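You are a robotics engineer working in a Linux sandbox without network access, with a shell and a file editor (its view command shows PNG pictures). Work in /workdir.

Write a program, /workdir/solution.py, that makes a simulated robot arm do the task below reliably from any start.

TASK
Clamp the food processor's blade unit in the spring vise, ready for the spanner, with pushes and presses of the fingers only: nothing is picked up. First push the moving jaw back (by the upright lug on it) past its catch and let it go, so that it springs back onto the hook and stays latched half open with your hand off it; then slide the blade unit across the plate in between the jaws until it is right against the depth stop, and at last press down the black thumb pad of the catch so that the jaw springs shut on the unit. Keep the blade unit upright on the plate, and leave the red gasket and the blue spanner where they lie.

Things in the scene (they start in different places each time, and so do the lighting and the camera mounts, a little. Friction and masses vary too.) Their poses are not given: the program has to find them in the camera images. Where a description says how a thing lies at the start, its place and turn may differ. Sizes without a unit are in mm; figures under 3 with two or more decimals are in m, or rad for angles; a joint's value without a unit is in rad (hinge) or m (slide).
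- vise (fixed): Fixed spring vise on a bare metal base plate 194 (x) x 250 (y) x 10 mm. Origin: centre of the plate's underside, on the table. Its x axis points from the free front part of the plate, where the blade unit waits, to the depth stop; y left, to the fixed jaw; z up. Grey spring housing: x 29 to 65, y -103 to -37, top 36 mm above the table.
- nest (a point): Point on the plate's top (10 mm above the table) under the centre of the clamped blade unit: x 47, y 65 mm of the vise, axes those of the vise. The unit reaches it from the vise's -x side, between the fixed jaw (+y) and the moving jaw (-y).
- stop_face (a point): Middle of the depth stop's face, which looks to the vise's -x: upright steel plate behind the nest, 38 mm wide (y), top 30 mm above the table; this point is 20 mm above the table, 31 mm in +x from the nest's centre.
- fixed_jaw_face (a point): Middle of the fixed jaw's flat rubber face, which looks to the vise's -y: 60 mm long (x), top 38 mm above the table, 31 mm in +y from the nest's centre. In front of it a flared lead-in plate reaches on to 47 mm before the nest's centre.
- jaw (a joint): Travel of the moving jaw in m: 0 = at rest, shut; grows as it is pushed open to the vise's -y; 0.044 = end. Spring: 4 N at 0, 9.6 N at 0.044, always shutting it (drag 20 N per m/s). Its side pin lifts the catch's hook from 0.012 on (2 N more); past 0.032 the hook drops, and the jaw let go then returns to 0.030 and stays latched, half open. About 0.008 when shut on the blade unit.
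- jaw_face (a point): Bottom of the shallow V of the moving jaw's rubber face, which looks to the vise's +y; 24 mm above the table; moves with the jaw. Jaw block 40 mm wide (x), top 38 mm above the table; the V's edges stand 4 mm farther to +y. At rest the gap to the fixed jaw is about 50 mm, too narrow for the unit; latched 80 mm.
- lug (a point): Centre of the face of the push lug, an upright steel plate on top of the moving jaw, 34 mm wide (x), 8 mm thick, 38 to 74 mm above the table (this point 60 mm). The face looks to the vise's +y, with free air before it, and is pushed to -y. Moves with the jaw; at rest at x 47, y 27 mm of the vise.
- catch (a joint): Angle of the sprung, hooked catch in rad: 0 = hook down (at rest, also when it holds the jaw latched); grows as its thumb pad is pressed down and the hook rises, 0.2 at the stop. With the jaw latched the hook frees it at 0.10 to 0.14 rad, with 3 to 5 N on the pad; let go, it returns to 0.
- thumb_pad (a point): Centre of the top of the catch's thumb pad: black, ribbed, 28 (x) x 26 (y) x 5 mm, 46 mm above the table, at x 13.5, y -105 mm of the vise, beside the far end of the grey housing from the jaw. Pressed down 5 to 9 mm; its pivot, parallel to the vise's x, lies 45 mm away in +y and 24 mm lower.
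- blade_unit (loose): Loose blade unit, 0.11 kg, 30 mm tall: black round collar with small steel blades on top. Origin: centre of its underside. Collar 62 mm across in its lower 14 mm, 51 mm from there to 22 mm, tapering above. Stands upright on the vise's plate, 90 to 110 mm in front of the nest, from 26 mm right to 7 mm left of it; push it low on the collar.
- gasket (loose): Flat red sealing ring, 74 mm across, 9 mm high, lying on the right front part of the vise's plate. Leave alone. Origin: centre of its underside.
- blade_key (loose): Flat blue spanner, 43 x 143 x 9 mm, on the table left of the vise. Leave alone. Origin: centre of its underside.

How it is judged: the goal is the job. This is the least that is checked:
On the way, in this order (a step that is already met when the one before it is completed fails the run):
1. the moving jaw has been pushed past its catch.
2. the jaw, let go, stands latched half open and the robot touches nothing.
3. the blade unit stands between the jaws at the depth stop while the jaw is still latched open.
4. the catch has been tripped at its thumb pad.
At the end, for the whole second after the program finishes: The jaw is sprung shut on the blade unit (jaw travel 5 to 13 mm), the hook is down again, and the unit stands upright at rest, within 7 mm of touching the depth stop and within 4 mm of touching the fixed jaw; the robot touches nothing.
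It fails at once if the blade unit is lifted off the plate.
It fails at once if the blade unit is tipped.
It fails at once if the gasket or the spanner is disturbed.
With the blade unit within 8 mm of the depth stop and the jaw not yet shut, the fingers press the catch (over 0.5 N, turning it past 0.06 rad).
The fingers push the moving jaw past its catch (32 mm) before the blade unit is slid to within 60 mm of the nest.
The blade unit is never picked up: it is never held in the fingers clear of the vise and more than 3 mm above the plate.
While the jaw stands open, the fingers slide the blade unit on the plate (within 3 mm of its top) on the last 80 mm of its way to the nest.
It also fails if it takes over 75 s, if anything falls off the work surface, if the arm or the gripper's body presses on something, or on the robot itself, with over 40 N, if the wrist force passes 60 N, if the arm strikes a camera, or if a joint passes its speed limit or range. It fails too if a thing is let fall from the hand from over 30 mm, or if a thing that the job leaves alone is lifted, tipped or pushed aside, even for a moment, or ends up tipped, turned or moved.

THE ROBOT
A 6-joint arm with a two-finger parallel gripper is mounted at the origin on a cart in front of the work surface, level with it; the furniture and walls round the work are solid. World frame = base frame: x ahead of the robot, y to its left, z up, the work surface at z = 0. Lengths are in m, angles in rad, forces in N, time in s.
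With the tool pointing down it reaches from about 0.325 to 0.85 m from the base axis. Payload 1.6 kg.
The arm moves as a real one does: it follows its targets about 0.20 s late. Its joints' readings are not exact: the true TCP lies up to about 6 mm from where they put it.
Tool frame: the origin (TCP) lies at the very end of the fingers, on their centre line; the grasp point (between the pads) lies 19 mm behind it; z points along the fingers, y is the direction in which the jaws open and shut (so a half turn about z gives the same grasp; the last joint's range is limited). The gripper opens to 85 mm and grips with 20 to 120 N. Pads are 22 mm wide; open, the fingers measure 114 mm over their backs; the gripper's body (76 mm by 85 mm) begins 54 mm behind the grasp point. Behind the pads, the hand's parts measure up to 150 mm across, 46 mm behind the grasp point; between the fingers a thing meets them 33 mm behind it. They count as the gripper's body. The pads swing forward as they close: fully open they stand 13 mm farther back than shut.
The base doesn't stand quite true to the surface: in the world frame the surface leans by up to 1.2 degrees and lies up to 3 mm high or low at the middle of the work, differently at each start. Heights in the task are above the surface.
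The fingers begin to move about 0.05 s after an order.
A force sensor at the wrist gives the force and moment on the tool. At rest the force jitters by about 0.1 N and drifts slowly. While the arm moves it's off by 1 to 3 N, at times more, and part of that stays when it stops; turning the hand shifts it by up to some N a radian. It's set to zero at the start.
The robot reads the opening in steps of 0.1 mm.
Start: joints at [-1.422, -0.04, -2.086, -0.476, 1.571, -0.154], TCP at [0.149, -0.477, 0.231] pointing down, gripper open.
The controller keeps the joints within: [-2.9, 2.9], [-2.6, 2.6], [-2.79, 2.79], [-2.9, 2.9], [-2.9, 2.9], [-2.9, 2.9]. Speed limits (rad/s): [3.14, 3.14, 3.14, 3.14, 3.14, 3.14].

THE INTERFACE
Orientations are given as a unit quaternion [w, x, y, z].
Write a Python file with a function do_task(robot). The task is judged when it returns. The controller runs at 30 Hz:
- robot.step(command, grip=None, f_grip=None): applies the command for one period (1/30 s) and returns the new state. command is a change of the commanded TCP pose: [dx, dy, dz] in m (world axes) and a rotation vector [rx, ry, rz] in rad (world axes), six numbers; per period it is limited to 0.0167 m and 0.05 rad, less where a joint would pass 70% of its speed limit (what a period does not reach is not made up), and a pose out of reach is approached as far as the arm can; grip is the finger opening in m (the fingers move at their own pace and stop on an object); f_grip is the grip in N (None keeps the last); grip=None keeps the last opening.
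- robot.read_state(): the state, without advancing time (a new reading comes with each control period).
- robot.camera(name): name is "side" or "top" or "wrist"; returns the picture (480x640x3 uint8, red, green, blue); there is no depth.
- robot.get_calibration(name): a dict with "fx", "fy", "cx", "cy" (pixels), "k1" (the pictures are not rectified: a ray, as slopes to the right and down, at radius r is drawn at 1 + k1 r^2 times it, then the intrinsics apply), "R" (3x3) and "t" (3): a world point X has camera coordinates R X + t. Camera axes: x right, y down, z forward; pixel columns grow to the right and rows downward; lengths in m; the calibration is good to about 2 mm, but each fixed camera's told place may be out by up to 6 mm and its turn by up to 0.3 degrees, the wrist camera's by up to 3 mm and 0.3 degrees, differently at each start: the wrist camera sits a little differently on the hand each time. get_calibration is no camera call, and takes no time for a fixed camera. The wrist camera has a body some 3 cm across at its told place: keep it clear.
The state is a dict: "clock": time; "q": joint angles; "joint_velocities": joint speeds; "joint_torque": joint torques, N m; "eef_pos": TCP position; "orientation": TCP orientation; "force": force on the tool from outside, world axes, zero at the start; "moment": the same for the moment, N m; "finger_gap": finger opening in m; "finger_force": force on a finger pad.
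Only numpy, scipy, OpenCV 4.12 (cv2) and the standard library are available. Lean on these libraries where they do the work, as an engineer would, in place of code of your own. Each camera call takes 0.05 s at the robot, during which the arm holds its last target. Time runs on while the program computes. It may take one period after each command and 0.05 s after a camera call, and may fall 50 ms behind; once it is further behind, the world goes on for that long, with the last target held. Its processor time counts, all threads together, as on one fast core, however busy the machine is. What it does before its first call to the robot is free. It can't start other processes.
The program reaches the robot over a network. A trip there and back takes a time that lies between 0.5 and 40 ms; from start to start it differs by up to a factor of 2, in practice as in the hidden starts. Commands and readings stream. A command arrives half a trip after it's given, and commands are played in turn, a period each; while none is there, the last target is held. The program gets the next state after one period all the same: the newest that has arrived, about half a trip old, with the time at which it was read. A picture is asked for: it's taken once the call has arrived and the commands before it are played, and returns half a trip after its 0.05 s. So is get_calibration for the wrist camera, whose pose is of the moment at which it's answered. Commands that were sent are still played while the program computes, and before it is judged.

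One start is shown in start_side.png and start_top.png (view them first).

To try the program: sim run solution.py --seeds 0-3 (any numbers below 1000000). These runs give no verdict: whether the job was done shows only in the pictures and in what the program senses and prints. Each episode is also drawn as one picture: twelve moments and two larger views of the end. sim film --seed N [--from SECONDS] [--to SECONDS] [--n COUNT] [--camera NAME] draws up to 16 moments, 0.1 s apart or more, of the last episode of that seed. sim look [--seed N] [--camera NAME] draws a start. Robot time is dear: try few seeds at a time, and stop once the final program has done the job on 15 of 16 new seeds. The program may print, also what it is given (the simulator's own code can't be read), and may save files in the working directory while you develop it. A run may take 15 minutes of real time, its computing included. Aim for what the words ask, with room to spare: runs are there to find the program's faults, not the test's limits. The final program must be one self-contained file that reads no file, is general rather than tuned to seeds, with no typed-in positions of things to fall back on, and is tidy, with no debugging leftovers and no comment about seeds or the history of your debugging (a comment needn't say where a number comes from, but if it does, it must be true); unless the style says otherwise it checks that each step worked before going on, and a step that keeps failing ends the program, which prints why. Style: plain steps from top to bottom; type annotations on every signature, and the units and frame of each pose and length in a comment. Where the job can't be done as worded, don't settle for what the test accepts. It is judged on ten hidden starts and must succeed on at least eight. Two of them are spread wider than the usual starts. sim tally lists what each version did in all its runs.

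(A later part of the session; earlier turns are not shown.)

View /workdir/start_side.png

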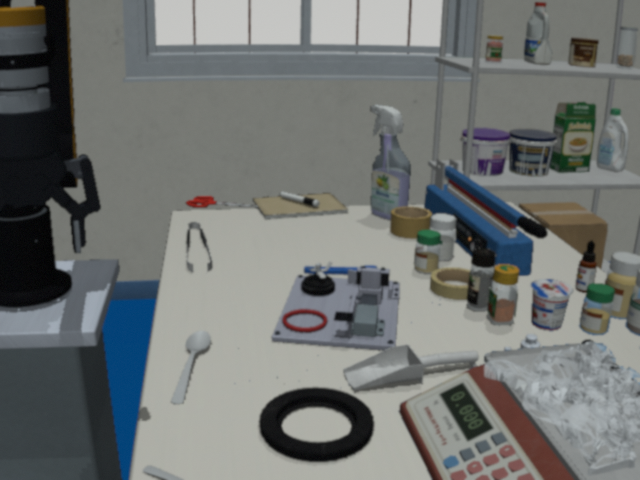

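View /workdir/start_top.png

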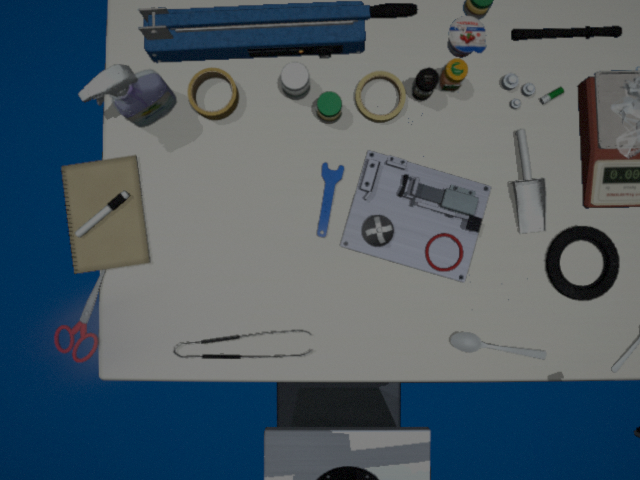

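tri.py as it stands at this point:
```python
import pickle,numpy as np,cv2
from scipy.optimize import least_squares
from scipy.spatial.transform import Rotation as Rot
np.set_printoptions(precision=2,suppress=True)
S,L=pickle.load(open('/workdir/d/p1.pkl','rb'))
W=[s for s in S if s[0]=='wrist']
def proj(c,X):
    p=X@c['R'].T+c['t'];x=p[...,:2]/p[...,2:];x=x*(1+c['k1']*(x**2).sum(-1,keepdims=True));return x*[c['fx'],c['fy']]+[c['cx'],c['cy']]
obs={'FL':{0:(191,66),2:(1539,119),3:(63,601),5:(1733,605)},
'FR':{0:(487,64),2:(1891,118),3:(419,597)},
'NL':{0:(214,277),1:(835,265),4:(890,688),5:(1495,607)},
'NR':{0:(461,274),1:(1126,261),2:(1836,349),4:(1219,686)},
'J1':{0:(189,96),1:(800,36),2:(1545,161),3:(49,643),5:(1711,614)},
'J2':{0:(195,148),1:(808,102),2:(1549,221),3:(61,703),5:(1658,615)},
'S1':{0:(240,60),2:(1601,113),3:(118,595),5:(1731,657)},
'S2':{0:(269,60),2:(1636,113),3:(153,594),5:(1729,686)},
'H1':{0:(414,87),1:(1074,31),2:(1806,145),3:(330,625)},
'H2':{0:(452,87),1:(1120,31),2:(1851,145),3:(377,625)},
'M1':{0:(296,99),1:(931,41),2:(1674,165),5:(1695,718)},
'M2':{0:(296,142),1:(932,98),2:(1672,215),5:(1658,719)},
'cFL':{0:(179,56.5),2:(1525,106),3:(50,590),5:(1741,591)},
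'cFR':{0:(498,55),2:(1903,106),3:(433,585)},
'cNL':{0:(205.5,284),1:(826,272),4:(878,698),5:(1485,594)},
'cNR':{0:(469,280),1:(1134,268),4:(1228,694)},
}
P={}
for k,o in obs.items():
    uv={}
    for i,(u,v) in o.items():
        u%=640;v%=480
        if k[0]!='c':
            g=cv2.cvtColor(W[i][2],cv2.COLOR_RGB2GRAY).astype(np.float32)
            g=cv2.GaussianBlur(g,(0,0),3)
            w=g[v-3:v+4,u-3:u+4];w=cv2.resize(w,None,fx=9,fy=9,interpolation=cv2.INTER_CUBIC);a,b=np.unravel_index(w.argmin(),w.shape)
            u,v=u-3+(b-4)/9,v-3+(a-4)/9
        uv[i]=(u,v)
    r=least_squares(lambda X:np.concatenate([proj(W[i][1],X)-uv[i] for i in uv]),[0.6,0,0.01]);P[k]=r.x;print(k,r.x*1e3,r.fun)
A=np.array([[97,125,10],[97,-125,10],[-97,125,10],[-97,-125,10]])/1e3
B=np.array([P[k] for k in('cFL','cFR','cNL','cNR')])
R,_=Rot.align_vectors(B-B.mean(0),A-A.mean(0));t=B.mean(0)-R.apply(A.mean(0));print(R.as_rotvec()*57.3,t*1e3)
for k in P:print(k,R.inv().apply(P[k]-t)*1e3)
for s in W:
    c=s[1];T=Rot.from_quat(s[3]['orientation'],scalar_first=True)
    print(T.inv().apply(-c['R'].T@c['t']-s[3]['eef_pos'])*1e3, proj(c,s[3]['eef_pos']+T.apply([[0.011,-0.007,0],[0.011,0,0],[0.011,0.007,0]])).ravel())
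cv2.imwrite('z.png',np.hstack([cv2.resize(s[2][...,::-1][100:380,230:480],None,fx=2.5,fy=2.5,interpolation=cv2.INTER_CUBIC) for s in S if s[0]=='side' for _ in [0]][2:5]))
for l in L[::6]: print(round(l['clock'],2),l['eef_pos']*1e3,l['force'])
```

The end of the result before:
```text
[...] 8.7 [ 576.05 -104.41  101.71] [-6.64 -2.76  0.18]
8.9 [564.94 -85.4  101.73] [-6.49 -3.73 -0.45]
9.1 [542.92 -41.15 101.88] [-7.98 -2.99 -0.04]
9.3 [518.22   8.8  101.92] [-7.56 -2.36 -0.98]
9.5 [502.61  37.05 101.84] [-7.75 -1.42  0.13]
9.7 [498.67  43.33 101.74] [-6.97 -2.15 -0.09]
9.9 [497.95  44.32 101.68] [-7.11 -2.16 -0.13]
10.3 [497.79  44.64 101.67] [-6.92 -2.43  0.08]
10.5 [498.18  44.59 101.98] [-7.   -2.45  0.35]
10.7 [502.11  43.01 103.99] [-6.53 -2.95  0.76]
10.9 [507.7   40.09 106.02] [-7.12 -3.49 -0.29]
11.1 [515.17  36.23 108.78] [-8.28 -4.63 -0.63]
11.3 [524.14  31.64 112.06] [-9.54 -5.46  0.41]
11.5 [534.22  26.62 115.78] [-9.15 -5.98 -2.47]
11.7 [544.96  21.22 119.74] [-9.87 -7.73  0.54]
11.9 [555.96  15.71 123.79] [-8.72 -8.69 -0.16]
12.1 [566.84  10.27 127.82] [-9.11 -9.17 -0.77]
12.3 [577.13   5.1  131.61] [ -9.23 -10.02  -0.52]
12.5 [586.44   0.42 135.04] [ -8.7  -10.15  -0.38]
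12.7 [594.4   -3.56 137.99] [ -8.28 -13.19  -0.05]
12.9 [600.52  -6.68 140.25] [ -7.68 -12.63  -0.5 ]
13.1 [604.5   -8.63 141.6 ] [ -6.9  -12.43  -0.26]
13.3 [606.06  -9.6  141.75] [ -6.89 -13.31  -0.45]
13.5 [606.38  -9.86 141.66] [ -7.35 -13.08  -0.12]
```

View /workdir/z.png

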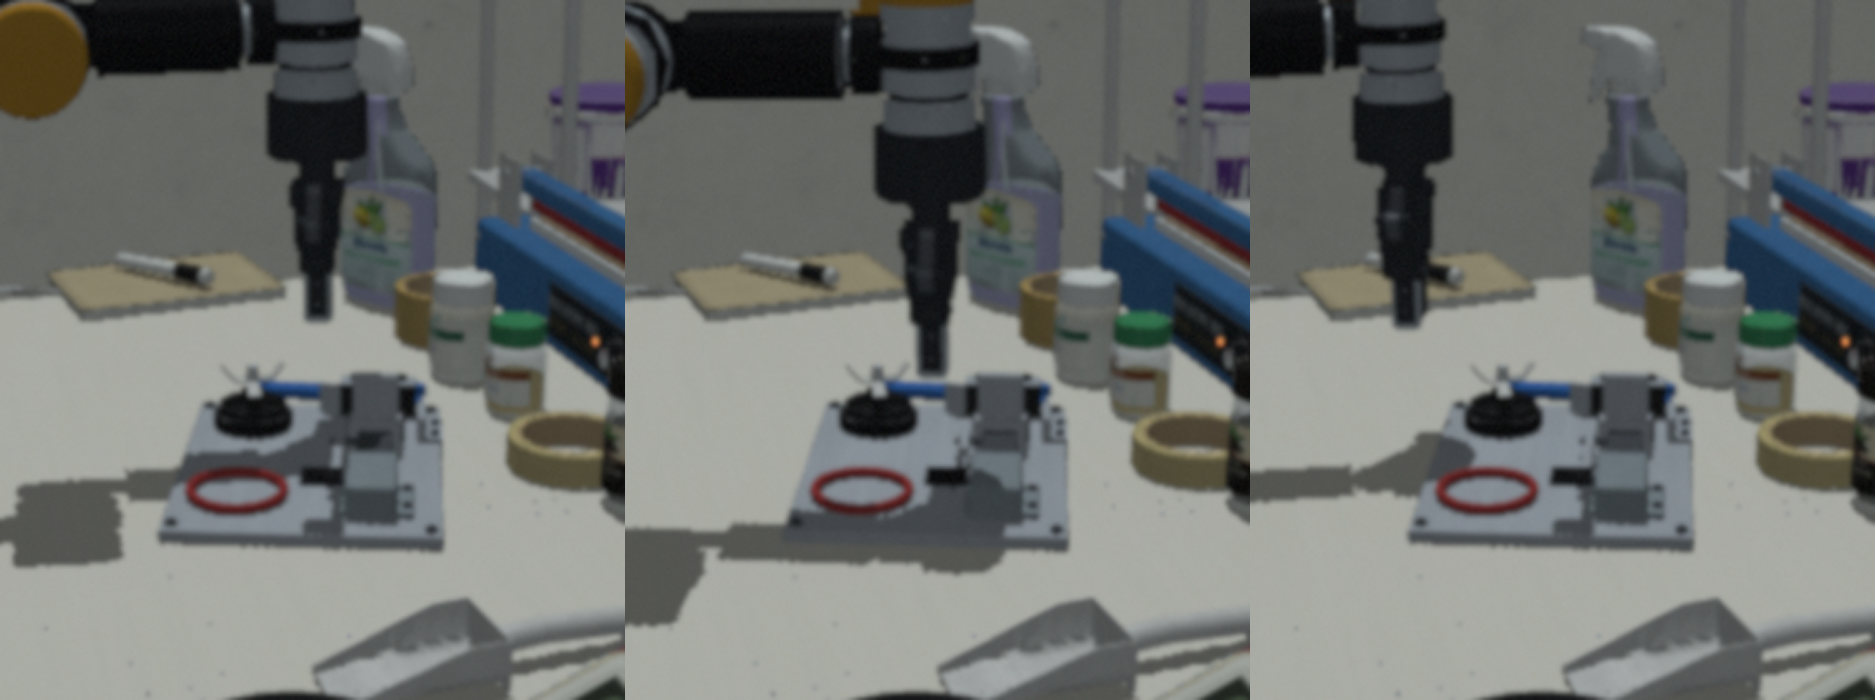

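```bash
cd /workdir; sed -i 's/^for l in L.*//; s/    r=least_squares(lambda X/    obs[k]=uv\n    r=least_squares(lambda X/' tri.py; cat >> tri.py <<'E'
print('BA')
names=[k for k in obs if k[0]!='c']
X0=np.array([R.inv().apply(P[k]-t) for k in names])
C0=np.array([np.r_[Rot.from_matrix(w[1]['R']@R.as_matrix()).as_rotvec(),w[1]['R']@t+w[1]['t']] for w in W])
def f(p):
    X=dict(zip(names,p[:len(names)*3].reshape(-1,3)));X.update(zip(('cFL','cFR','cNL','cNR'),A))
    C=p[len(names)*3:].reshape(-1,6);o=[]
    for k in obs:
        for i,uv in obs[k].items():
            o.append(proj(dict(W[i][1],R=Rot.from_rotvec(C[i,:3]).as_matrix(),t=C[i,3:]),X[k])-uv)
    return np.r_[np.concatenate(o),(C-C0).ravel()*30]
r=least_squares(f,np.r_[X0.ravel(),C0.ravel()]);print(np.std(r.fun))
for k,x in zip(names,r.x[:len(names)*3].reshape(-1,3)):print(k,x*1e3)
C=r.x[len(names)*3:].reshape(-1,6)
out=[]
for i in (0,2):
    c=dict(W[i][1],R=Rot.from_rotvec(C[i,:3]).as_matrix(),t=C[i,3:])
    x,y=np.meshgrid(np.arange(100,-30,-.2),np.arange(130,-130,-.2),indexing='ij')
    uv=proj(c,np.stack([x,y,x*0+38],-1)/1e3).astype(np.float32)
    im=cv2.remap(W[i][2][...,::-1].copy(),uv[...,0],uv[...,1],cv2.INTER_CUBIC)
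    for yy in range(-120,130,10): cv2.line(im,((130-yy)*5,0),((130-yy)*5,15),(0,0,255));cv2.putText(im,str(yy),((130-yy)*5-10,28),0,.4,(0,0,255))
    for xx in range(-20,100,10): cv2.putText(im,'-- %d'%xx,(0,(100-xx)*5+4),0,.4,(0,0,255))
    out.append(im)
    g=im[...,1][(100-54)*5:(100-40)*5].mean(0);print([(130-j//5,int(g[j])) for j in range(350,650,5)])
cv2.imwrite('z.png',np.vstack(out))
E
python3 tri.py | sed -n '/BA/,$p'; for s in $(seq 6 45); do sim look --seed $s --camera top >/dev/null; done; ls pics | wc -l
```

View /workdir/z.png

```text
BA
0.2729219227507446
FL [ 89.56 115.54  14.42]
FR [  89.51 -115.54   13.7 ]
NL [-89.93 115.92  11.83]
NR [ -90.4  -116.57    9.72]
J1 [ 65.18 109.86  42.97]
J2 [ 29.14 109.79  41.83]
S1 [92.56 76.56 17.71]
S2 [92.54 54.44 17.43]
H1 [ 72.32 -57.34  16.85]
H2 [ 72.39 -87.62  17.41]
M1 [62.24 35.81 39.48]
M2 [31.96 36.21 40.3 ]
[(60, 151), (59, 151), (58, 151), (57, 151), (56, 150), (55, 150), (54, 150), (53, 150), (52, 150), (51, 150), (50, 150), (49, 150), (48, 150), (47, 149), (46, 149), (45, 150), (44, 150), (43, 108), (42, 48), (41, 38), (40, 37), (39, 30), (38, 83), (37, 156), (36, 174), (35, 173), (34, 171), (33, 168), (32, 164), (31, 165), (30, 161), (29, 97), (28, 76), (27, 124), (26, 148), (25, 157), (24, 158), (23, 151), (22, 142), (21, 131), (20, 121), (19, 92), (18, 59), (17, 42), (16, 44), (15, 44), (14, 44), (13, 43), (12, 49), (11, 67), (10, 80), (9, 79), (8, 79), (7, 79), (6, 79), (5, 79), (4, 79), (3, 79), (2, 79), (1, 79)]
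[(60, 159), (59, 154), (58, 149), (57, 137), (56, 129), (55, 128), (54, 124), (53, 113), (52, 114), (51, 109), (50, 100), (49, 88), (48, 58), (47, 27), (46, 23), (45, 23), (44, 26), (43, 30), (42, 29), (41, 29), (40, 30), (39, 58), (38, 102), (37, 104), (36, 103), (35, 100), (34, 96), (33, 93), (32, 92), (31, 90), (30, 90), (29, 90), (28, 88), (27, 78), (26, 74), (25, 76), (24, 48), (23, 46), (22, 49), (21, 49), (20, 59), (19, 51), (18, 66), (17, 92), (16, 113), (15, 128), (14, 137), (13, 142), (12, 155), (11, 138), (10, 130), (9, 119), (8, 87), (7, 41), (6, 44), (5, 44), (4, 44), (3, 47), (2, 46), (1, 45)]
49
```

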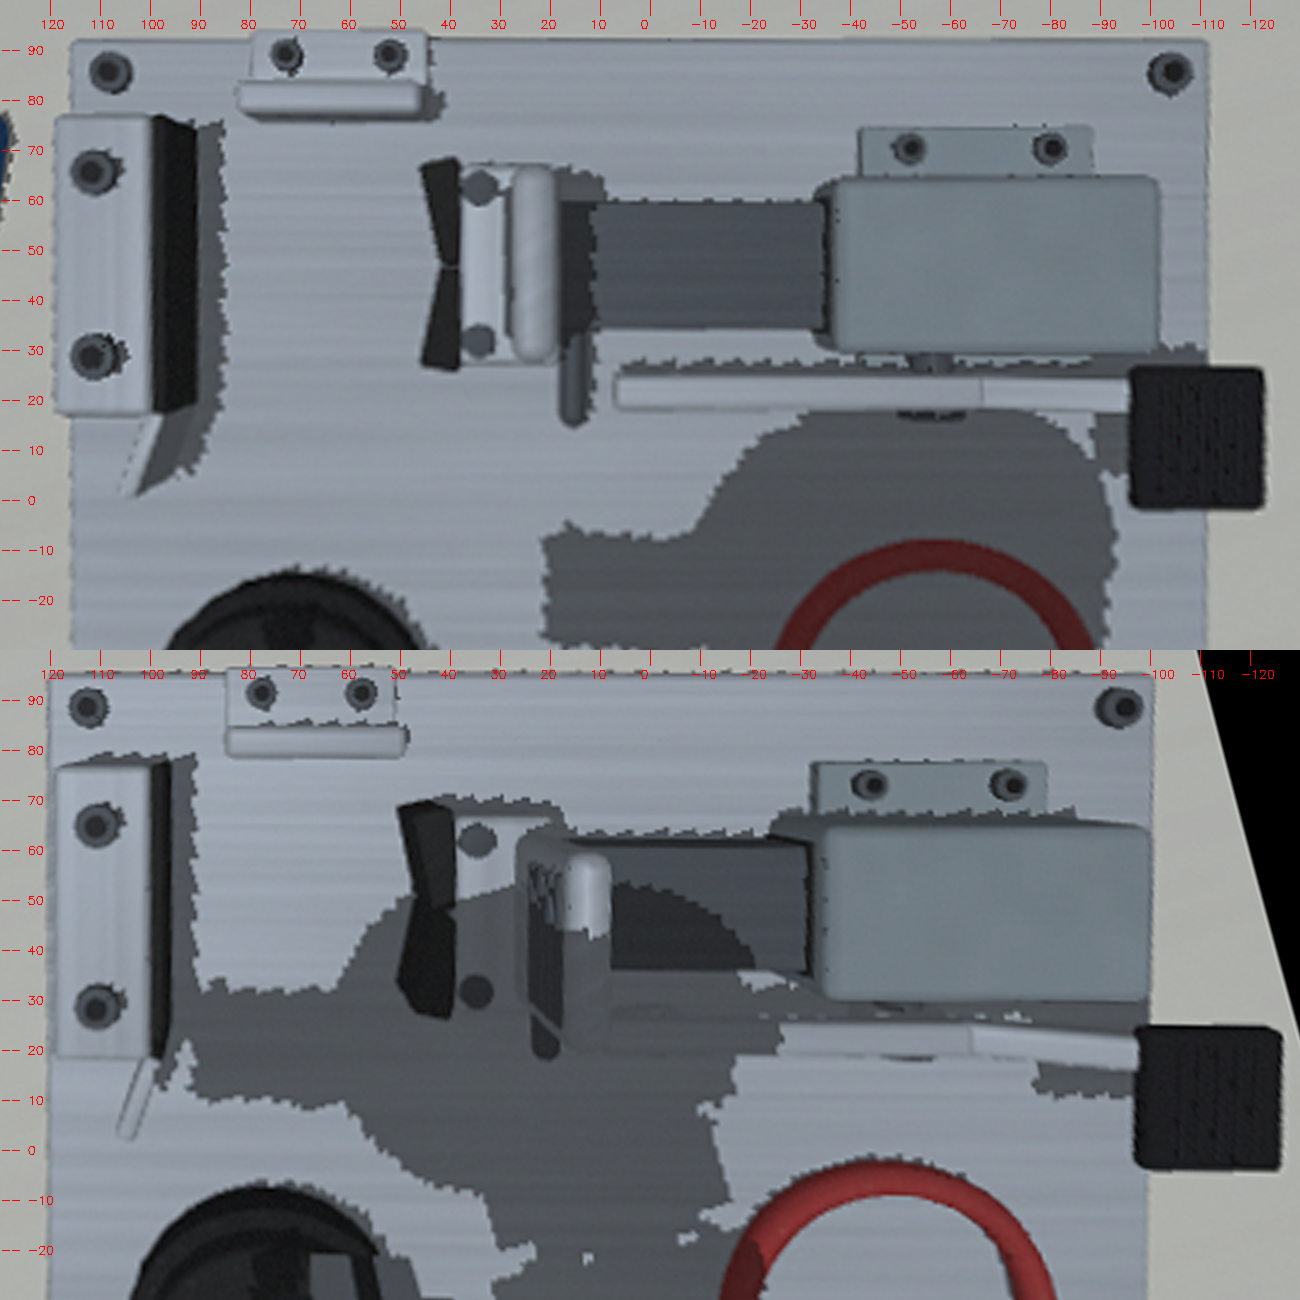

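```bash
cd /workdir; cat > solution.py <<'E'
"""Clamp the blade unit in the spring vise with pushes and presses of the fingers.

The top camera finds the vise roughly; the wrist camera measures it by its bolt heads and
checks the jaw and the unit after every step. Pushes are guarded by the wrist force.

Units: m, rad, N, s. Frames: "world" is the robot's base frame; "vise" has its origin under
the plate's centre, x towards the depth stop, y towards the fixed jaw, z up.
"""
from __future__ import annotations

from dataclasses import dataclass, replace
from typing import Any

import cv2
import numpy as np
from numpy.typing import ArrayLike
from scipy.optimize import least_squares
from scipy.spatial.transform import Rotation

# The vise (m, vise frame).
PLATE_Z = 0.010
NEST = np.array([0.047, 0.065])                # x, y of the clamped unit's centre
LUG = np.array([0.047, 0.027])                 # x, y of the lug's face, jaw at rest
THUMB_PAD = np.array([0.0135, -0.105, 0.046])  # centre of its top
HOUSING_TOP = np.array([0.047, -0.075, 0.036])  # a flat spot to feel the height on
JAW_TOP_Z = 0.038
GASKET_AREA = ((-0.085, -0.015), (-0.105, -0.025))  # x and y range of the right front part
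# Measured in wrist pictures (m, vise frame): the bolt heads, and the seam between the
# moving jaw's rubber and its block, jaw at rest.
BOLTS = np.array([
    [0.0895, 0.116, 0.013], [0.0895, -0.116, 0.013],
    [-0.0895, 0.116, 0.013], [-0.0895, -0.116, 0.013],
    [0.065, 0.110, 0.042], [0.029, 0.110, 0.042],
    [0.0925, 0.076, 0.0175], [0.0925, 0.054, 0.0175],
    [0.0723, -0.057, 0.017], [0.0723, -0.087, 0.017]])
JAW_SEAM_Y = 0.0385

# Sizes (m).
UNIT_RADIUS = 0.031
COLLAR_HEIGHT = 0.014
GASKET_RADIUS = 0.034      # to the middle of the ring's band
PAD_HALF_WIDTH = 0.011
FINGER_THICKNESS = 0.0145

# Jaw travel (m).
JAW_PUSHED = 0.038         # midway between the catch and the end
JAW_LATCHED = (0.027, 0.033)
JAW_CLAMPED = (0.005, 0.013)

# The hand (m, vise frame).
LOOK_FROM = np.array([-0.045, 0.0, 0.150])  # TCP from which the wrist camera sees all bolts
CLEAR_Z = 0.100            # TCP height that clears everything on the vise
LUG_PUSH_Z = 0.052
UNIT_PUSH_Z = PLATE_Z + 0.005
UNIT_PUSH_GAP = 0.024      # finger opening: two pads cradle the collar and steer it
LANE_ENTRY = np.array([0.0, 0.062])  # x, y of the unit where it lines up with the jaws

RATE = 30.0                # control periods per second
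TRIES = 3


class StepFailed(Exception):
    """A step did not work; the message says why."""


@dataclass(frozen=True)
class Frame:
    """Pose of a child frame in a parent frame (origin in m)."""

    rotation: Rotation
    origin: np.ndarray

    def apply(self, points: ArrayLike) -> np.ndarray:
        """Parent coordinates (m) of points (..., 3) given in the child frame (m)."""
        return np.asarray(points) @ self.rotation.as_matrix().T + self.origin

    def inverse(self) -> Frame:
        return Frame(self.rotation.inv(), -self.rotation.inv().apply(self.origin))

    def __matmul__(self, child: Frame) -> Frame:
        return Frame(self.rotation * child.rotation, self.apply(child.origin))


# ---------------------------------------------------------------- seeing

@dataclass(frozen=True)
class View:
    """A picture, its lens, and the pose in the camera of the frame that points are given in."""

    rgb: np.ndarray
    lens: dict[str, Any]
    pose: Frame

    def seen_in(self, frame: Frame) -> View:
        """The same picture, for points given in a child frame of the present one."""
        return replace(self, pose=self.pose @ frame)

    def project(self, points: np.ndarray) -> np.ndarray:
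        """Pixels (..., 2) of points (..., 3) in m."""
        rays = self.pose.apply(points)
        slopes = rays[..., :2] / rays[..., 2:]
        slopes *= 1 + self.lens["k1"] * np.sum(slopes**2, axis=-1, keepdims=True)
        return slopes * [self.lens["fx"], self.lens["fy"]] + [self.lens["cx"], self.lens["cy"]]

    def sample(self, image: np.ndarray, points: np.ndarray) -> np.ndarray:
        """Values of an image made from this picture at points (rows, columns, 3) in m."""
        return cv2.remap(image, self.project(points).astype(np.float32), None, cv2.INTER_LINEAR)

    def log_grey(self) -> np.ndarray:
        """Log brightness, whose differences hardly depend on the lighting."""
        return np.log(cv2.cvtColor(self.rgb, cv2.COLOR_RGB2GRAY).astype(np.float32) + 5)

    def dark_spots(self, near: np.ndarray) -> np.ndarray:
        """An image that peaks on dark spots the size of a bolt head at the point near (m)."""
        bolt_px = 0.009 * self.lens["fx"] / self.pose.apply(near)[2]
        kernel = cv2.getStructuringElement(cv2.MORPH_ELLIPSE, (2 * round(0.8 * bolt_px) + 1,) * 2)
        spots = cv2.morphologyEx(self.log_grey(), cv2.MORPH_BLACKHAT, kernel)
        return cv2.GaussianBlur(spots, (0, 0), 0.25 * bolt_px)


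def take_view(robot: Any, name: str) -> View:
    """A new picture, for points in the world frame."""
    rgb = robot.camera(name)
    lens = robot.get_calibration(name)
    return View(rgb, lens, Frame(Rotation.from_matrix(lens["R"]), np.asarray(lens["t"])))


def grid(xs: ArrayLike, ys: ArrayLike, z: float) -> np.ndarray:
    """Points (len(xs), len(ys), 3) on the level plane at height z (all m)."""
    return np.stack(np.broadcast_arrays(*np.meshgrid(xs, ys, indexing="ij"), z), axis=-1)


def find_gasket(top: View) -> np.ndarray:
    """Centre (m, world) of the red ring of the gasket's size within the arm's reach."""
    cell = 0.002
    points = grid(np.arange(0.25, 0.90, cell), np.arange(-0.50, 0.50, cell), PLATE_Z + 0.005)
    rgb = top.rgb.astype(np.float32) + 10
    redness = np.clip(np.log(rgb[..., 0] / rgb[..., 1:].max(axis=-1)), 0, 0.5)
    radius = np.hypot(*np.mgrid[-25:26, -25:26]) * cell
    band = np.abs(radius - GASKET_RADIUS) < 0.003
    beside = np.abs(np.abs(radius - GASKET_RADIUS) - 0.010) < 0.003
    score = cv2.filter2D(top.sample(redness, points), -1, band / band.sum() - beside / beside.sum())
    if score.max() < 0.15:
        raise StepFailed("the red gasket on the vise's plate is not in the top picture")
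    return points.reshape(-1, 3)[score.argmax()]


def search_vise(view: View, anchor: np.ndarray, offsets: np.ndarray, yaws: np.ndarray) -> Frame:
    """The level pose of the vise (world) that best puts its bolts on dark spots.

    Tried are all yaws (rad, world) with the anchor (m, world) at each of the offsets
    (m, vise frame); the anchor and the offsets have z = 0.
    """
    spots = view.dark_spots(anchor)
    offsets = offsets.reshape(-1, 3)
    turns = [Rotation.from_euler("z", yaw) for yaw in yaws]
    bolts = BOLTS - offsets[:, None]
    scores = np.array([np.sqrt(view.sample(spots, Frame(turn, anchor).apply(bolts))).mean(axis=1)
                       for turn in turns])
    i, j = np.unravel_index(scores.argmax(), scores.shape)
    return Frame(turns[i], anchor - turns[i].apply(offsets[j]))


def find_vise(top: View) -> Frame:
    """Rough pose of the vise (world), searched round the gasket that lies on it."""
    gasket = find_gasket(top) * [1, 1, 0]
    offsets = grid(np.arange(*GASKET_AREA[0], 0.002), np.arange(*GASKET_AREA[1], 0.002), 0.0)
    return search_vise(top, gasket, offsets, np.radians(np.arange(-180, 180, 1.5)))


def measure_vise(wrist: View, guess: Frame) -> Frame:
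    """Full pose of the vise (world) from its bolts, given a rough one (world)."""
    shifts = np.arange(-0.024, 0.025, 0.002)
    yaws = guess.rotation.as_euler("ZYX")[0] + np.radians(np.arange(-5, 5.1, 1))
    level = search_vise(wrist, guess.origin * [1, 1, 0], grid(shifts, shifts, 0.0), yaws)
    spots = wrist.dark_spots(level.origin)

    def nearest_spot(pixel: np.ndarray, reach: int) -> np.ndarray:
        patch = cv2.getRectSubPix(spots, (2 * reach + 1,) * 2, tuple(pixel))
        fine = cv2.resize(patch, None, fx=5, fy=5, interpolation=cv2.INTER_CUBIC)
        return pixel + (np.array(cv2.minMaxLoc(fine)[3]) - 2) / 5 - reach

    def vise_at(change: np.ndarray) -> Frame:
        return level @ Frame(Rotation.from_rotvec(change[:3]), change[3:])

    def bolt_pixels(change: np.ndarray) -> np.ndarray:
        return wrist.seen_in(vise_at(change)).project(BOLTS)

    change = np.zeros(6)
    for reach in (8, 4):  # pixels
        found = np.array([nearest_spot(pixel, reach) for pixel in bolt_pixels(change)])
        change = least_squares(lambda c: (bolt_pixels(c) - found).ravel(), change,
                               loss="soft_l1", f_scale=0.5, x_scale=0.01).x
    matched = np.sum(np.linalg.norm(bolt_pixels(change) - found, axis=1) < 1.5)
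    if matched < 7 or np.linalg.norm(change[:2]) > np.radians(4):
        raise StepFailed(f"the vise does not fit the wrist picture ({matched} bolts match)")
    return vise_at(change)


def measure_jaw(view: View) -> float:
    """Jaw travel (m), from the seam of black rubber and bright block; view in the vise frame."""
    travels = np.arange(-0.003, 0.044, 0.0005)
    xs = NEST[0] + np.arange(-0.018, 0.0181, 0.001)
    grey = view.log_grey()
    rubber = view.sample(grey, grid(xs, JAW_SEAM_Y - travels + 0.001, JAW_TOP_Z))
    block = view.sample(grey, grid(xs, JAW_SEAM_Y - travels - 0.001, JAW_TOP_Z))
    # Darkness counts twice: no other edge on the jaw is as black on one side.
    best = np.percentile(block - 2 * rubber, 35, axis=0).argmax()
    if np.median((block - rubber)[:, best]) < 0.3:
        raise StepFailed("the moving jaw is not in the wrist picture")
    return float(travels[best])


def measure_unit(view: View) -> np.ndarray:
    """Centre x, y (m, vise frame) of the unit, from its collar's outline; view in the vise frame."""
    angles = np.linspace(0, 2 * np.pi, 48, endpoint=False)
    normals = np.stack([np.cos(angles), np.sin(angles), np.zeros_like(angles)], axis=-1)
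    camera = view.pose.inverse().origin
    grey = view.log_grey()

    def best_of(centres: np.ndarray, margin: float) -> tuple[np.ndarray, float]:
        centres = centres.reshape(-1, 1, 3)
        rim = centres + UNIT_RADIUS * normals
        # On the side away from the camera the outline is the collar's upper edge.
        rim[..., 2] += COLLAR_HEIGHT * (np.sum((rim - camera) * normals, axis=-1) > 0)
        contrast = view.sample(grey, rim + margin * normals) - view.sample(grey, rim - margin * normals)
        score = np.clip(contrast, 0, 1).mean(axis=1)
        return centres[score.argmax(), 0, :2], float(score.max())

    rough, score = best_of(
        grid(np.arange(-0.090, 0.056, 0.002), np.arange(0.0, 0.110, 0.002), PLATE_Z), 0.0025)
    if score < 0.35:
        raise StepFailed("the blade unit is not in the wrist picture")
    shifts = np.arange(-0.003, 0.0031, 0.0005)
    return best_of(grid(rough[0] + shifts, rough[1] + shifts, PLATE_Z), 0.001)[0]


# ---------------------------------------------------------------- moving

class Hand:
    """Moves the TCP in the vise frame, fingers down, the camera towards the depth stop."""

    def __init__(self, robot: Any, vise: Frame) -> None:
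        self.robot = robot
        self.vise = vise  # pose of the vise in the world
        self.offset = np.zeros(3)  # TCP reading less its true place, as felt (m, vise frame)

    def position(self) -> np.ndarray:
        """The TCP (m, vise frame)."""
        return self.vise.inverse().apply(self.robot.read_state()["eef_pos"]) - self.offset

    def hold(self, seconds: float, grip: float | None = None) -> np.ndarray:
        """Stand still, with the finger opening grip (m); returns the force then (N, world)."""
        states = [self.robot.step(np.zeros(6), grip) for _ in range(round(seconds * RATE))]
        return np.mean([state["force"] for state in states[-4:]], axis=0)

    def move(self, goal: ArrayLike, yaw: float = 0.0, speed: float = 0.2,
             grip: float | None = None) -> None:
        """Go straight through free air to goal (m) and yaw (rad), both in the vise frame."""
        shift = self.vise.rotation.apply(np.asarray(goal) - self.position())
        now = Rotation.from_quat(self.robot.read_state()["orientation"], scalar_first=True)
        turn = (self.vise.rotation * Rotation.from_euler("ZX", [yaw, np.pi]) * now.inv()).as_rotvec()
        seconds = max(np.linalg.norm(shift) / speed, np.linalg.norm(turn) / 0.6, 0.4)
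        progress = (1 - np.cos(np.linspace(0, np.pi, round(seconds * RATE) + 1))) / 2
        for share in np.diff(progress):
            self.robot.step(np.r_[shift, turn] * share, grip)
        self.hold(0.45)

    def push(self, goal: ArrayLike, speed: float, limit: float) -> np.ndarray | None:
        """Go straight to goal (m, vise frame) at speed (m/s) unless the resistance rises by limit (N).

        Returns where the TCP (m, vise frame) met that resistance, or None if it did not.
        """
        rest = self.hold(0.15)
        shift = self.vise.rotation.apply(np.asarray(goal) - self.position())
        length = np.linalg.norm(shift)
        steps = int(np.ceil(length / speed * RATE))
        periods_over = 0
        for k in range(steps + round(0.4 * RATE)):
            state = self.robot.step(np.r_[shift / steps * (k < steps), np.zeros(3)])
            resistance = (rest - state["force"]) @ shift / length
            periods_over = periods_over + 1 if resistance > limit else 0
            if periods_over == 2:
                contact = self.position()
                # The target runs ahead of the arm: take that lead back.
                self.robot.step(np.r_[-0.2 * speed * shift / length, np.zeros(3)])
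                self.hold(0.3)
                return contact
        return None

    def rise(self) -> None:
        """Go straight up until clear of the vise."""
        self.move([*self.position()[:2], CLEAR_Z])


# ---------------------------------------------------------------- the steps

def look(hand: Hand) -> tuple[float, np.ndarray]:
    """Measure the vise anew from above; returns jaw travel and unit x, y (m, vise frame)."""
    for sidestep in (0.0, 0.012, -0.012):  # m, to shift the hand's shadow
        hand.move(LOOK_FROM + [sidestep, 0, 0], grip=0.0)
        hand.hold(0.2)
        wrist = take_view(hand.robot, "wrist")
        try:
            hand.vise = measure_vise(wrist, hand.vise)
            view = wrist.seen_in(hand.vise)
            jaw, unit = measure_jaw(view), measure_unit(view)
        except StepFailed as error:
            failure = error
        else:
            print(f"seen: jaw {jaw * 1000:.1f} mm open, unit {np.round((unit - NEST) * 1000, 1)} mm from the nest")
            return jaw, unit
    raise failure


def swing_to_vise(hand: Hand) -> None:
    """Carry the hand halfway round the base to the vise, at its present height."""
    here = hand.robot.read_state()["eef_pos"]
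    halfway = (here[:2] + hand.vise.origin[:2]) / 2
    halfway *= np.linalg.norm(here[:2]) / np.linalg.norm(halfway)
    hand.move(hand.vise.inverse().apply([*halfway, here[2]]), speed=0.25, grip=0.0)


def feel_height(hand: Hand) -> None:
    """Touch the top of the spring housing to learn the fingertips' true height."""
    hand.move([*HOUSING_TOP[:2], CLEAR_Z])
    hand.move(HOUSING_TOP + [0, 0, 0.012])
    contact = hand.push(HOUSING_TOP - [0, 0, 0.010], speed=0.010, limit=3.0)
    hand.rise()
    if contact is None:
        raise StepFailed("the spring housing is not where it was seen")
    hand.offset[2] += contact[2] - HOUSING_TOP[2]


def push_jaw_back(hand: Hand, jaw: float) -> None:
    """Push the lug from the jaw travel jaw (m) past the catch, and ease it back onto the hook."""
    touching = np.array([LUG[0], LUG[1] + FINGER_THICKNESS - jaw, LUG_PUSH_Z])  # TCP, vise frame
    before = touching + [0, 0.010, 0]
    hand.move([*before[:2], CLEAR_Z])
    hand.move(before, speed=0.1)
    contact = hand.push(touching - [0, 0.010, 0], speed=0.010, limit=3.0)
    if contact is not None:
        hand.push(contact - [0, JAW_PUSHED - jaw, 0], speed=0.020, limit=15.0)
        hand.move(contact - [0, 0.015 - jaw, 0], speed=0.025)
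    hand.rise()


def slide_unit(hand: Hand, unit: np.ndarray) -> None:
    """Slide the unit from x, y (m, vise frame) to the lane between the jaws, then to the stop."""
    cradled = np.sqrt(UNIT_RADIUS**2 - (UNIT_PUSH_GAP / 2)**2) + PAD_HALF_WIDTH  # TCP to centre

    def behind(centre: np.ndarray, yaw: float, clearance: float = 0.0) -> np.ndarray:
        """The TCP (m, vise frame) that pushes a unit at centre (m) towards yaw (rad)."""
        heading = np.array([np.cos(yaw), np.sin(yaw)])
        return np.r_[centre - (cradled + clearance) * heading, UNIT_PUSH_Z]

    way = LANE_ENTRY - unit
    outside_lane = way[0] > 0.015
    yaw = float(np.arctan2(way[1], way[0])) if outside_lane else 0.0
    start = behind(unit, yaw, clearance=0.010)
    hand.move([*start[:2], CLEAR_Z], yaw, grip=UNIT_PUSH_GAP)
    hand.move(start + [0, 0, 0.030], yaw)
    blocked = hand.push(start, speed=0.030, limit=6.0) is not None
    if outside_lane and not blocked:
        blocked = hand.push(behind(LANE_ENTRY, yaw), speed=0.030, limit=8.0) is not None
        if not blocked:
            hand.move(behind(LANE_ENTRY, 0.0, clearance=0.002))
    if not blocked:
        at_stop = behind(np.array([NEST[0], LANE_ENTRY[1]]), 0.0)
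        if hand.position()[0] < at_stop[0] - 0.012:
            blocked = hand.push(at_stop - [0.010, 0, 0], speed=0.025, limit=8.0) is not None
        if not blocked:
            hand.push(at_stop + [0.008, 0, 0], speed=0.010, limit=3.5)
    hand.move(hand.position() - [0.010, 0, 0], speed=0.03)
    hand.rise()


def press_catch(hand: Hand) -> None:
    """Press the thumb pad down to its stop and let it go."""
    hand.move([*THUMB_PAD[:2], CLEAR_Z])
    hand.move(THUMB_PAD + [0, 0, 0.006])
    hand.push(THUMB_PAD - [0, 0, 0.011], speed=0.010, limit=8.0)
    hand.hold(0.4)
    hand.rise()


def within(value: float, bounds: tuple[float, float]) -> bool:
    return bounds[0] <= value <= bounds[1]


def clamp_unit(robot: Any) -> None:
    # 1. Find the vise, the jaw and the unit, and feel the height of the fingertips.
    hand = Hand(robot, find_vise(take_view(robot, "top")))
    swing_to_vise(hand)
    jaw, unit = look(hand)
    feel_height(hand)

    # 2. Latch the jaw open.
    for _ in range(TRIES):
        push_jaw_back(hand, jaw)
        jaw, unit = look(hand)
        if within(jaw, JAW_LATCHED):
            break
    else:
        raise StepFailed("the jaw does not stay latched open")

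    # 3. Slide the unit against the depth stop.
    for _ in range(TRIES):
        slide_unit(hand, unit)
        jaw, unit = look(hand)
        if not within(jaw, JAW_LATCHED):
            raise StepFailed("the jaw came off its hook while the unit was slid in")
        if NEST[0] - unit[0] < 0.003:
            break
    else:
        raise StepFailed("the blade unit does not reach the depth stop")

    # 4. Trip the catch.
    for _ in range(TRIES):
        press_catch(hand)
        jaw, unit = look(hand)
        if jaw < JAW_LATCHED[0]:
            break
    else:
        raise StepFailed("the catch does not free the jaw")
    if not within(jaw, JAW_CLAMPED) or np.abs(unit - NEST).max() > 0.004:
        raise StepFailed("the jaw sprang shut, but the blade unit is not seated in the nest")


def do_task(robot: Any) -> None:
    try:
        clamp_unit(robot)
    except StepFailed as failure:
        print(f"stopped: {failure}")
    else:
        print("done: the blade unit is clamped")
E
cat > t1.py <<'E'
import pickle,glob,time,numpy as np,cv2
from solution import *
np.set_printoptions(precision=1,suppress=True)
S,L=pickle.load(open('d/p1.pkl','rb'))
mk=lambda rgb,c:View(rgb,c,Frame(Rotation.from_matrix(c['R']),c['t']))
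t=time.process_time();v=find_vise(mk(S[0][2],S[0][1]));print(time.process_time()-t,v.origin*1e3,v.rotation.as_euler('ZYX',True))
for s in [s for s in S if s[0]=='wrist']:
    try:
        t=time.process_time();w=mk(s[2],s[1]);f=measure_vise(w,v);w=w.seen_in(f);print(f.origin*1e3,f.rotation.as_euler('ZYX',True),measure_jaw(w),measure_unit(w)*1e3,time.process_time()-t)
    except StepFailed as e:print(e)
out=[]
for i in list(range(1,7))+list(range(9,49)):
    im=cv2.imread(f'pics/look_{i}.png');w=mk(im[...,::-1].copy(),S[0][1]);f=find_vise(w)
    print(i,f.origin*1e3,f.rotation.as_euler('ZYX',True)[0].round(1),f.inverse().apply(find_gasket(w))*1e3)
    x=w.seen_in(f).sample(im,grid(np.arange(.16,-.16,-.0015),np.arange(.16,-.16,-.0015),.012))
    for b in BOLTS: cv2.circle(x,(round((.16-b[1])/.0015),round((.16-b[0])/.0015)),5,(0,255,0))
    out.append(x)
out+=[out[0]*0]*2
cv2.imwrite('m.png',np.vstack([np.hstack(out[i:i+8]) for i in range(0,48,8)]))
E
python3 t1.py
```

View /workdir/m.png

```text
0.9022178600000001 [598.9 -37.5   0. ] [-16.5   0.    0. ]
[592.1 -41.   -1.5] [-16.8   0.6   0.8] 0.0005 [-50.5  76. ] 0.29758346000000024
[592.7 -41.5  -0.6] [-16.9  -0.1   1.3] 0.0 [-50.5  76. ] 0.28645419699999985
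[592.  -41.9  -2.4] [-16.9  -0.3   0.1] 0.0015000000000000005 [-52.5  75.5] 0.22414854099999992
[592.2 -40.5  -3.3] [-17.1  -0.6   3.1] 0.027 [-51.5  77.5] 0.2376764360000001
the vise does not fit the wrist picture (2 bolts match)
[594.4 -43.9  -0.4] [-16.7   0.6   0.5] 0.0 [-50.5  76. ] 0.2409291429999998
1 [598.9 -37.5   0. ] -16.5 [-49. -63.  15.]
2 [532.5  63.7   0. ] 16.5 [-49. -79.  15.]
3 [509.8 108.9   0. ] -12.0 [-51. -67.  15.]
4 [633.   14.5   0. ] 4.5 [-47. -75.  15.]
5 [584.3  60.5   0. ] -13.5 [-45. -71.  15.]
6 [520.9  65.3   0. ] -6.0 [-51. -59.  15.]
9 [638.8  34.1   0. ] -6.0 [-43. -77.  15.]
10 [591.9  89.1   0. ] -9.0 [-45. -73.  15.]
11 [517.5 174.5   0. ] 12.0 [-53. -69.  15.]
12 [615.6  92.1   0. ] 9.0 [-51. -69.  15.]
13 [573.3 -34.6   0. ] -10.5 [-47. -61.  15.]
14 [532.7 -18.6   0. ] -16.5 [-45. -69.  15.]
15 [473.2  56.7   0. ] -12.0 [-43. -63.  15.]
16 [548.8 120.6   0. ] -7.5 [-45. -63.  15.]
17 [499.1  98.    0. ] 13.5 [-47. -71.  15.]
18 [607.1  42.2   0. ] -15.0 [-49. -61.  15.]
19 [493.8   0.8   0. ] -4.5 [-51. -63.  15.]
20 [577.1  68.4   0. ] -3.0 [-47. -79.  15.]
21 [567.2 104.    0. ] -13.5 [-47. -75.  15.]
22 [567.9  41.9   0. ] -13.5 [-49. -61.  15.]
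23 [597.1  86.2   0. ] 1.5 [-45. -73.  15.]
24 [566.9 143.6   0. ] -15.0 [-43. -67.  15.]
25 [515.6  70.8   0. ] 4.5 [-51. -67.  15.]
26 [533.3 125.    0. ] -15.0 [-45. -69.  15.]
27 [641. -55.   0.] 0.0 [-45. -65.  15.]
28 [542.6  -0.5   0. ] -6.0 [-49. -75.  15.]
29 [496.8  30.5   0. ] 7.5 [-47. -75.  15.]
30 [616.6 -61.7   0. ] -7.5 [-47. -61.  15.]
31 [562.7  58.6   0. ] -15.0 [-47. -67.  15.]
32 [572.3 159.4   0. ] -7.5 [-53. -75.  15.]
33 [539.4 -60.4   0. ] 3.0 [-51. -67.  15.]
34 [520.9  23.8   0. ] -1.5 [-43. -75.  15.]
35 [490.2  41.9   0. ] -6.0 [-45. -71.  15.]
36 [481.6 -12.5   0. ] -7.5 [-53. -69.  15.]
37 [618.6 142.9   0. ] 7.5 [-49. -61.  15.]
38 [595.2 -39.5   0. ] 15.0 [-45. -63.  15.]
39 [539.  -37.8   0. ] -3.0 [-51. -77.  15.]
40 [542.7 143.9   0. ] 6.0 [-51. -77.  15.]
41 [597.1 -43.4   0. ] 4.5 [-49. -73.  15.]
42 [584.  -31.9   0. ] -6.0 [-43. -69.  15.]
43 [552.1  52.9   0. ] -16.5 [-47. -67.  15.]
44 [551.6 150.4   0. ] 10.5 [-47. -69.  15.]
45 [539.3  36.6   0. ] 4.5 [-49. -71.  15.]
46 [503.1 -77.5   0. ] 13.5 [-49. -71.  15.]
47 [523.5 -57.1   0. ] 16.5 [-45. -69.  15.]
48 [530.4 -52.2   0. ] 12.0 [-49. -65.  15.]
```

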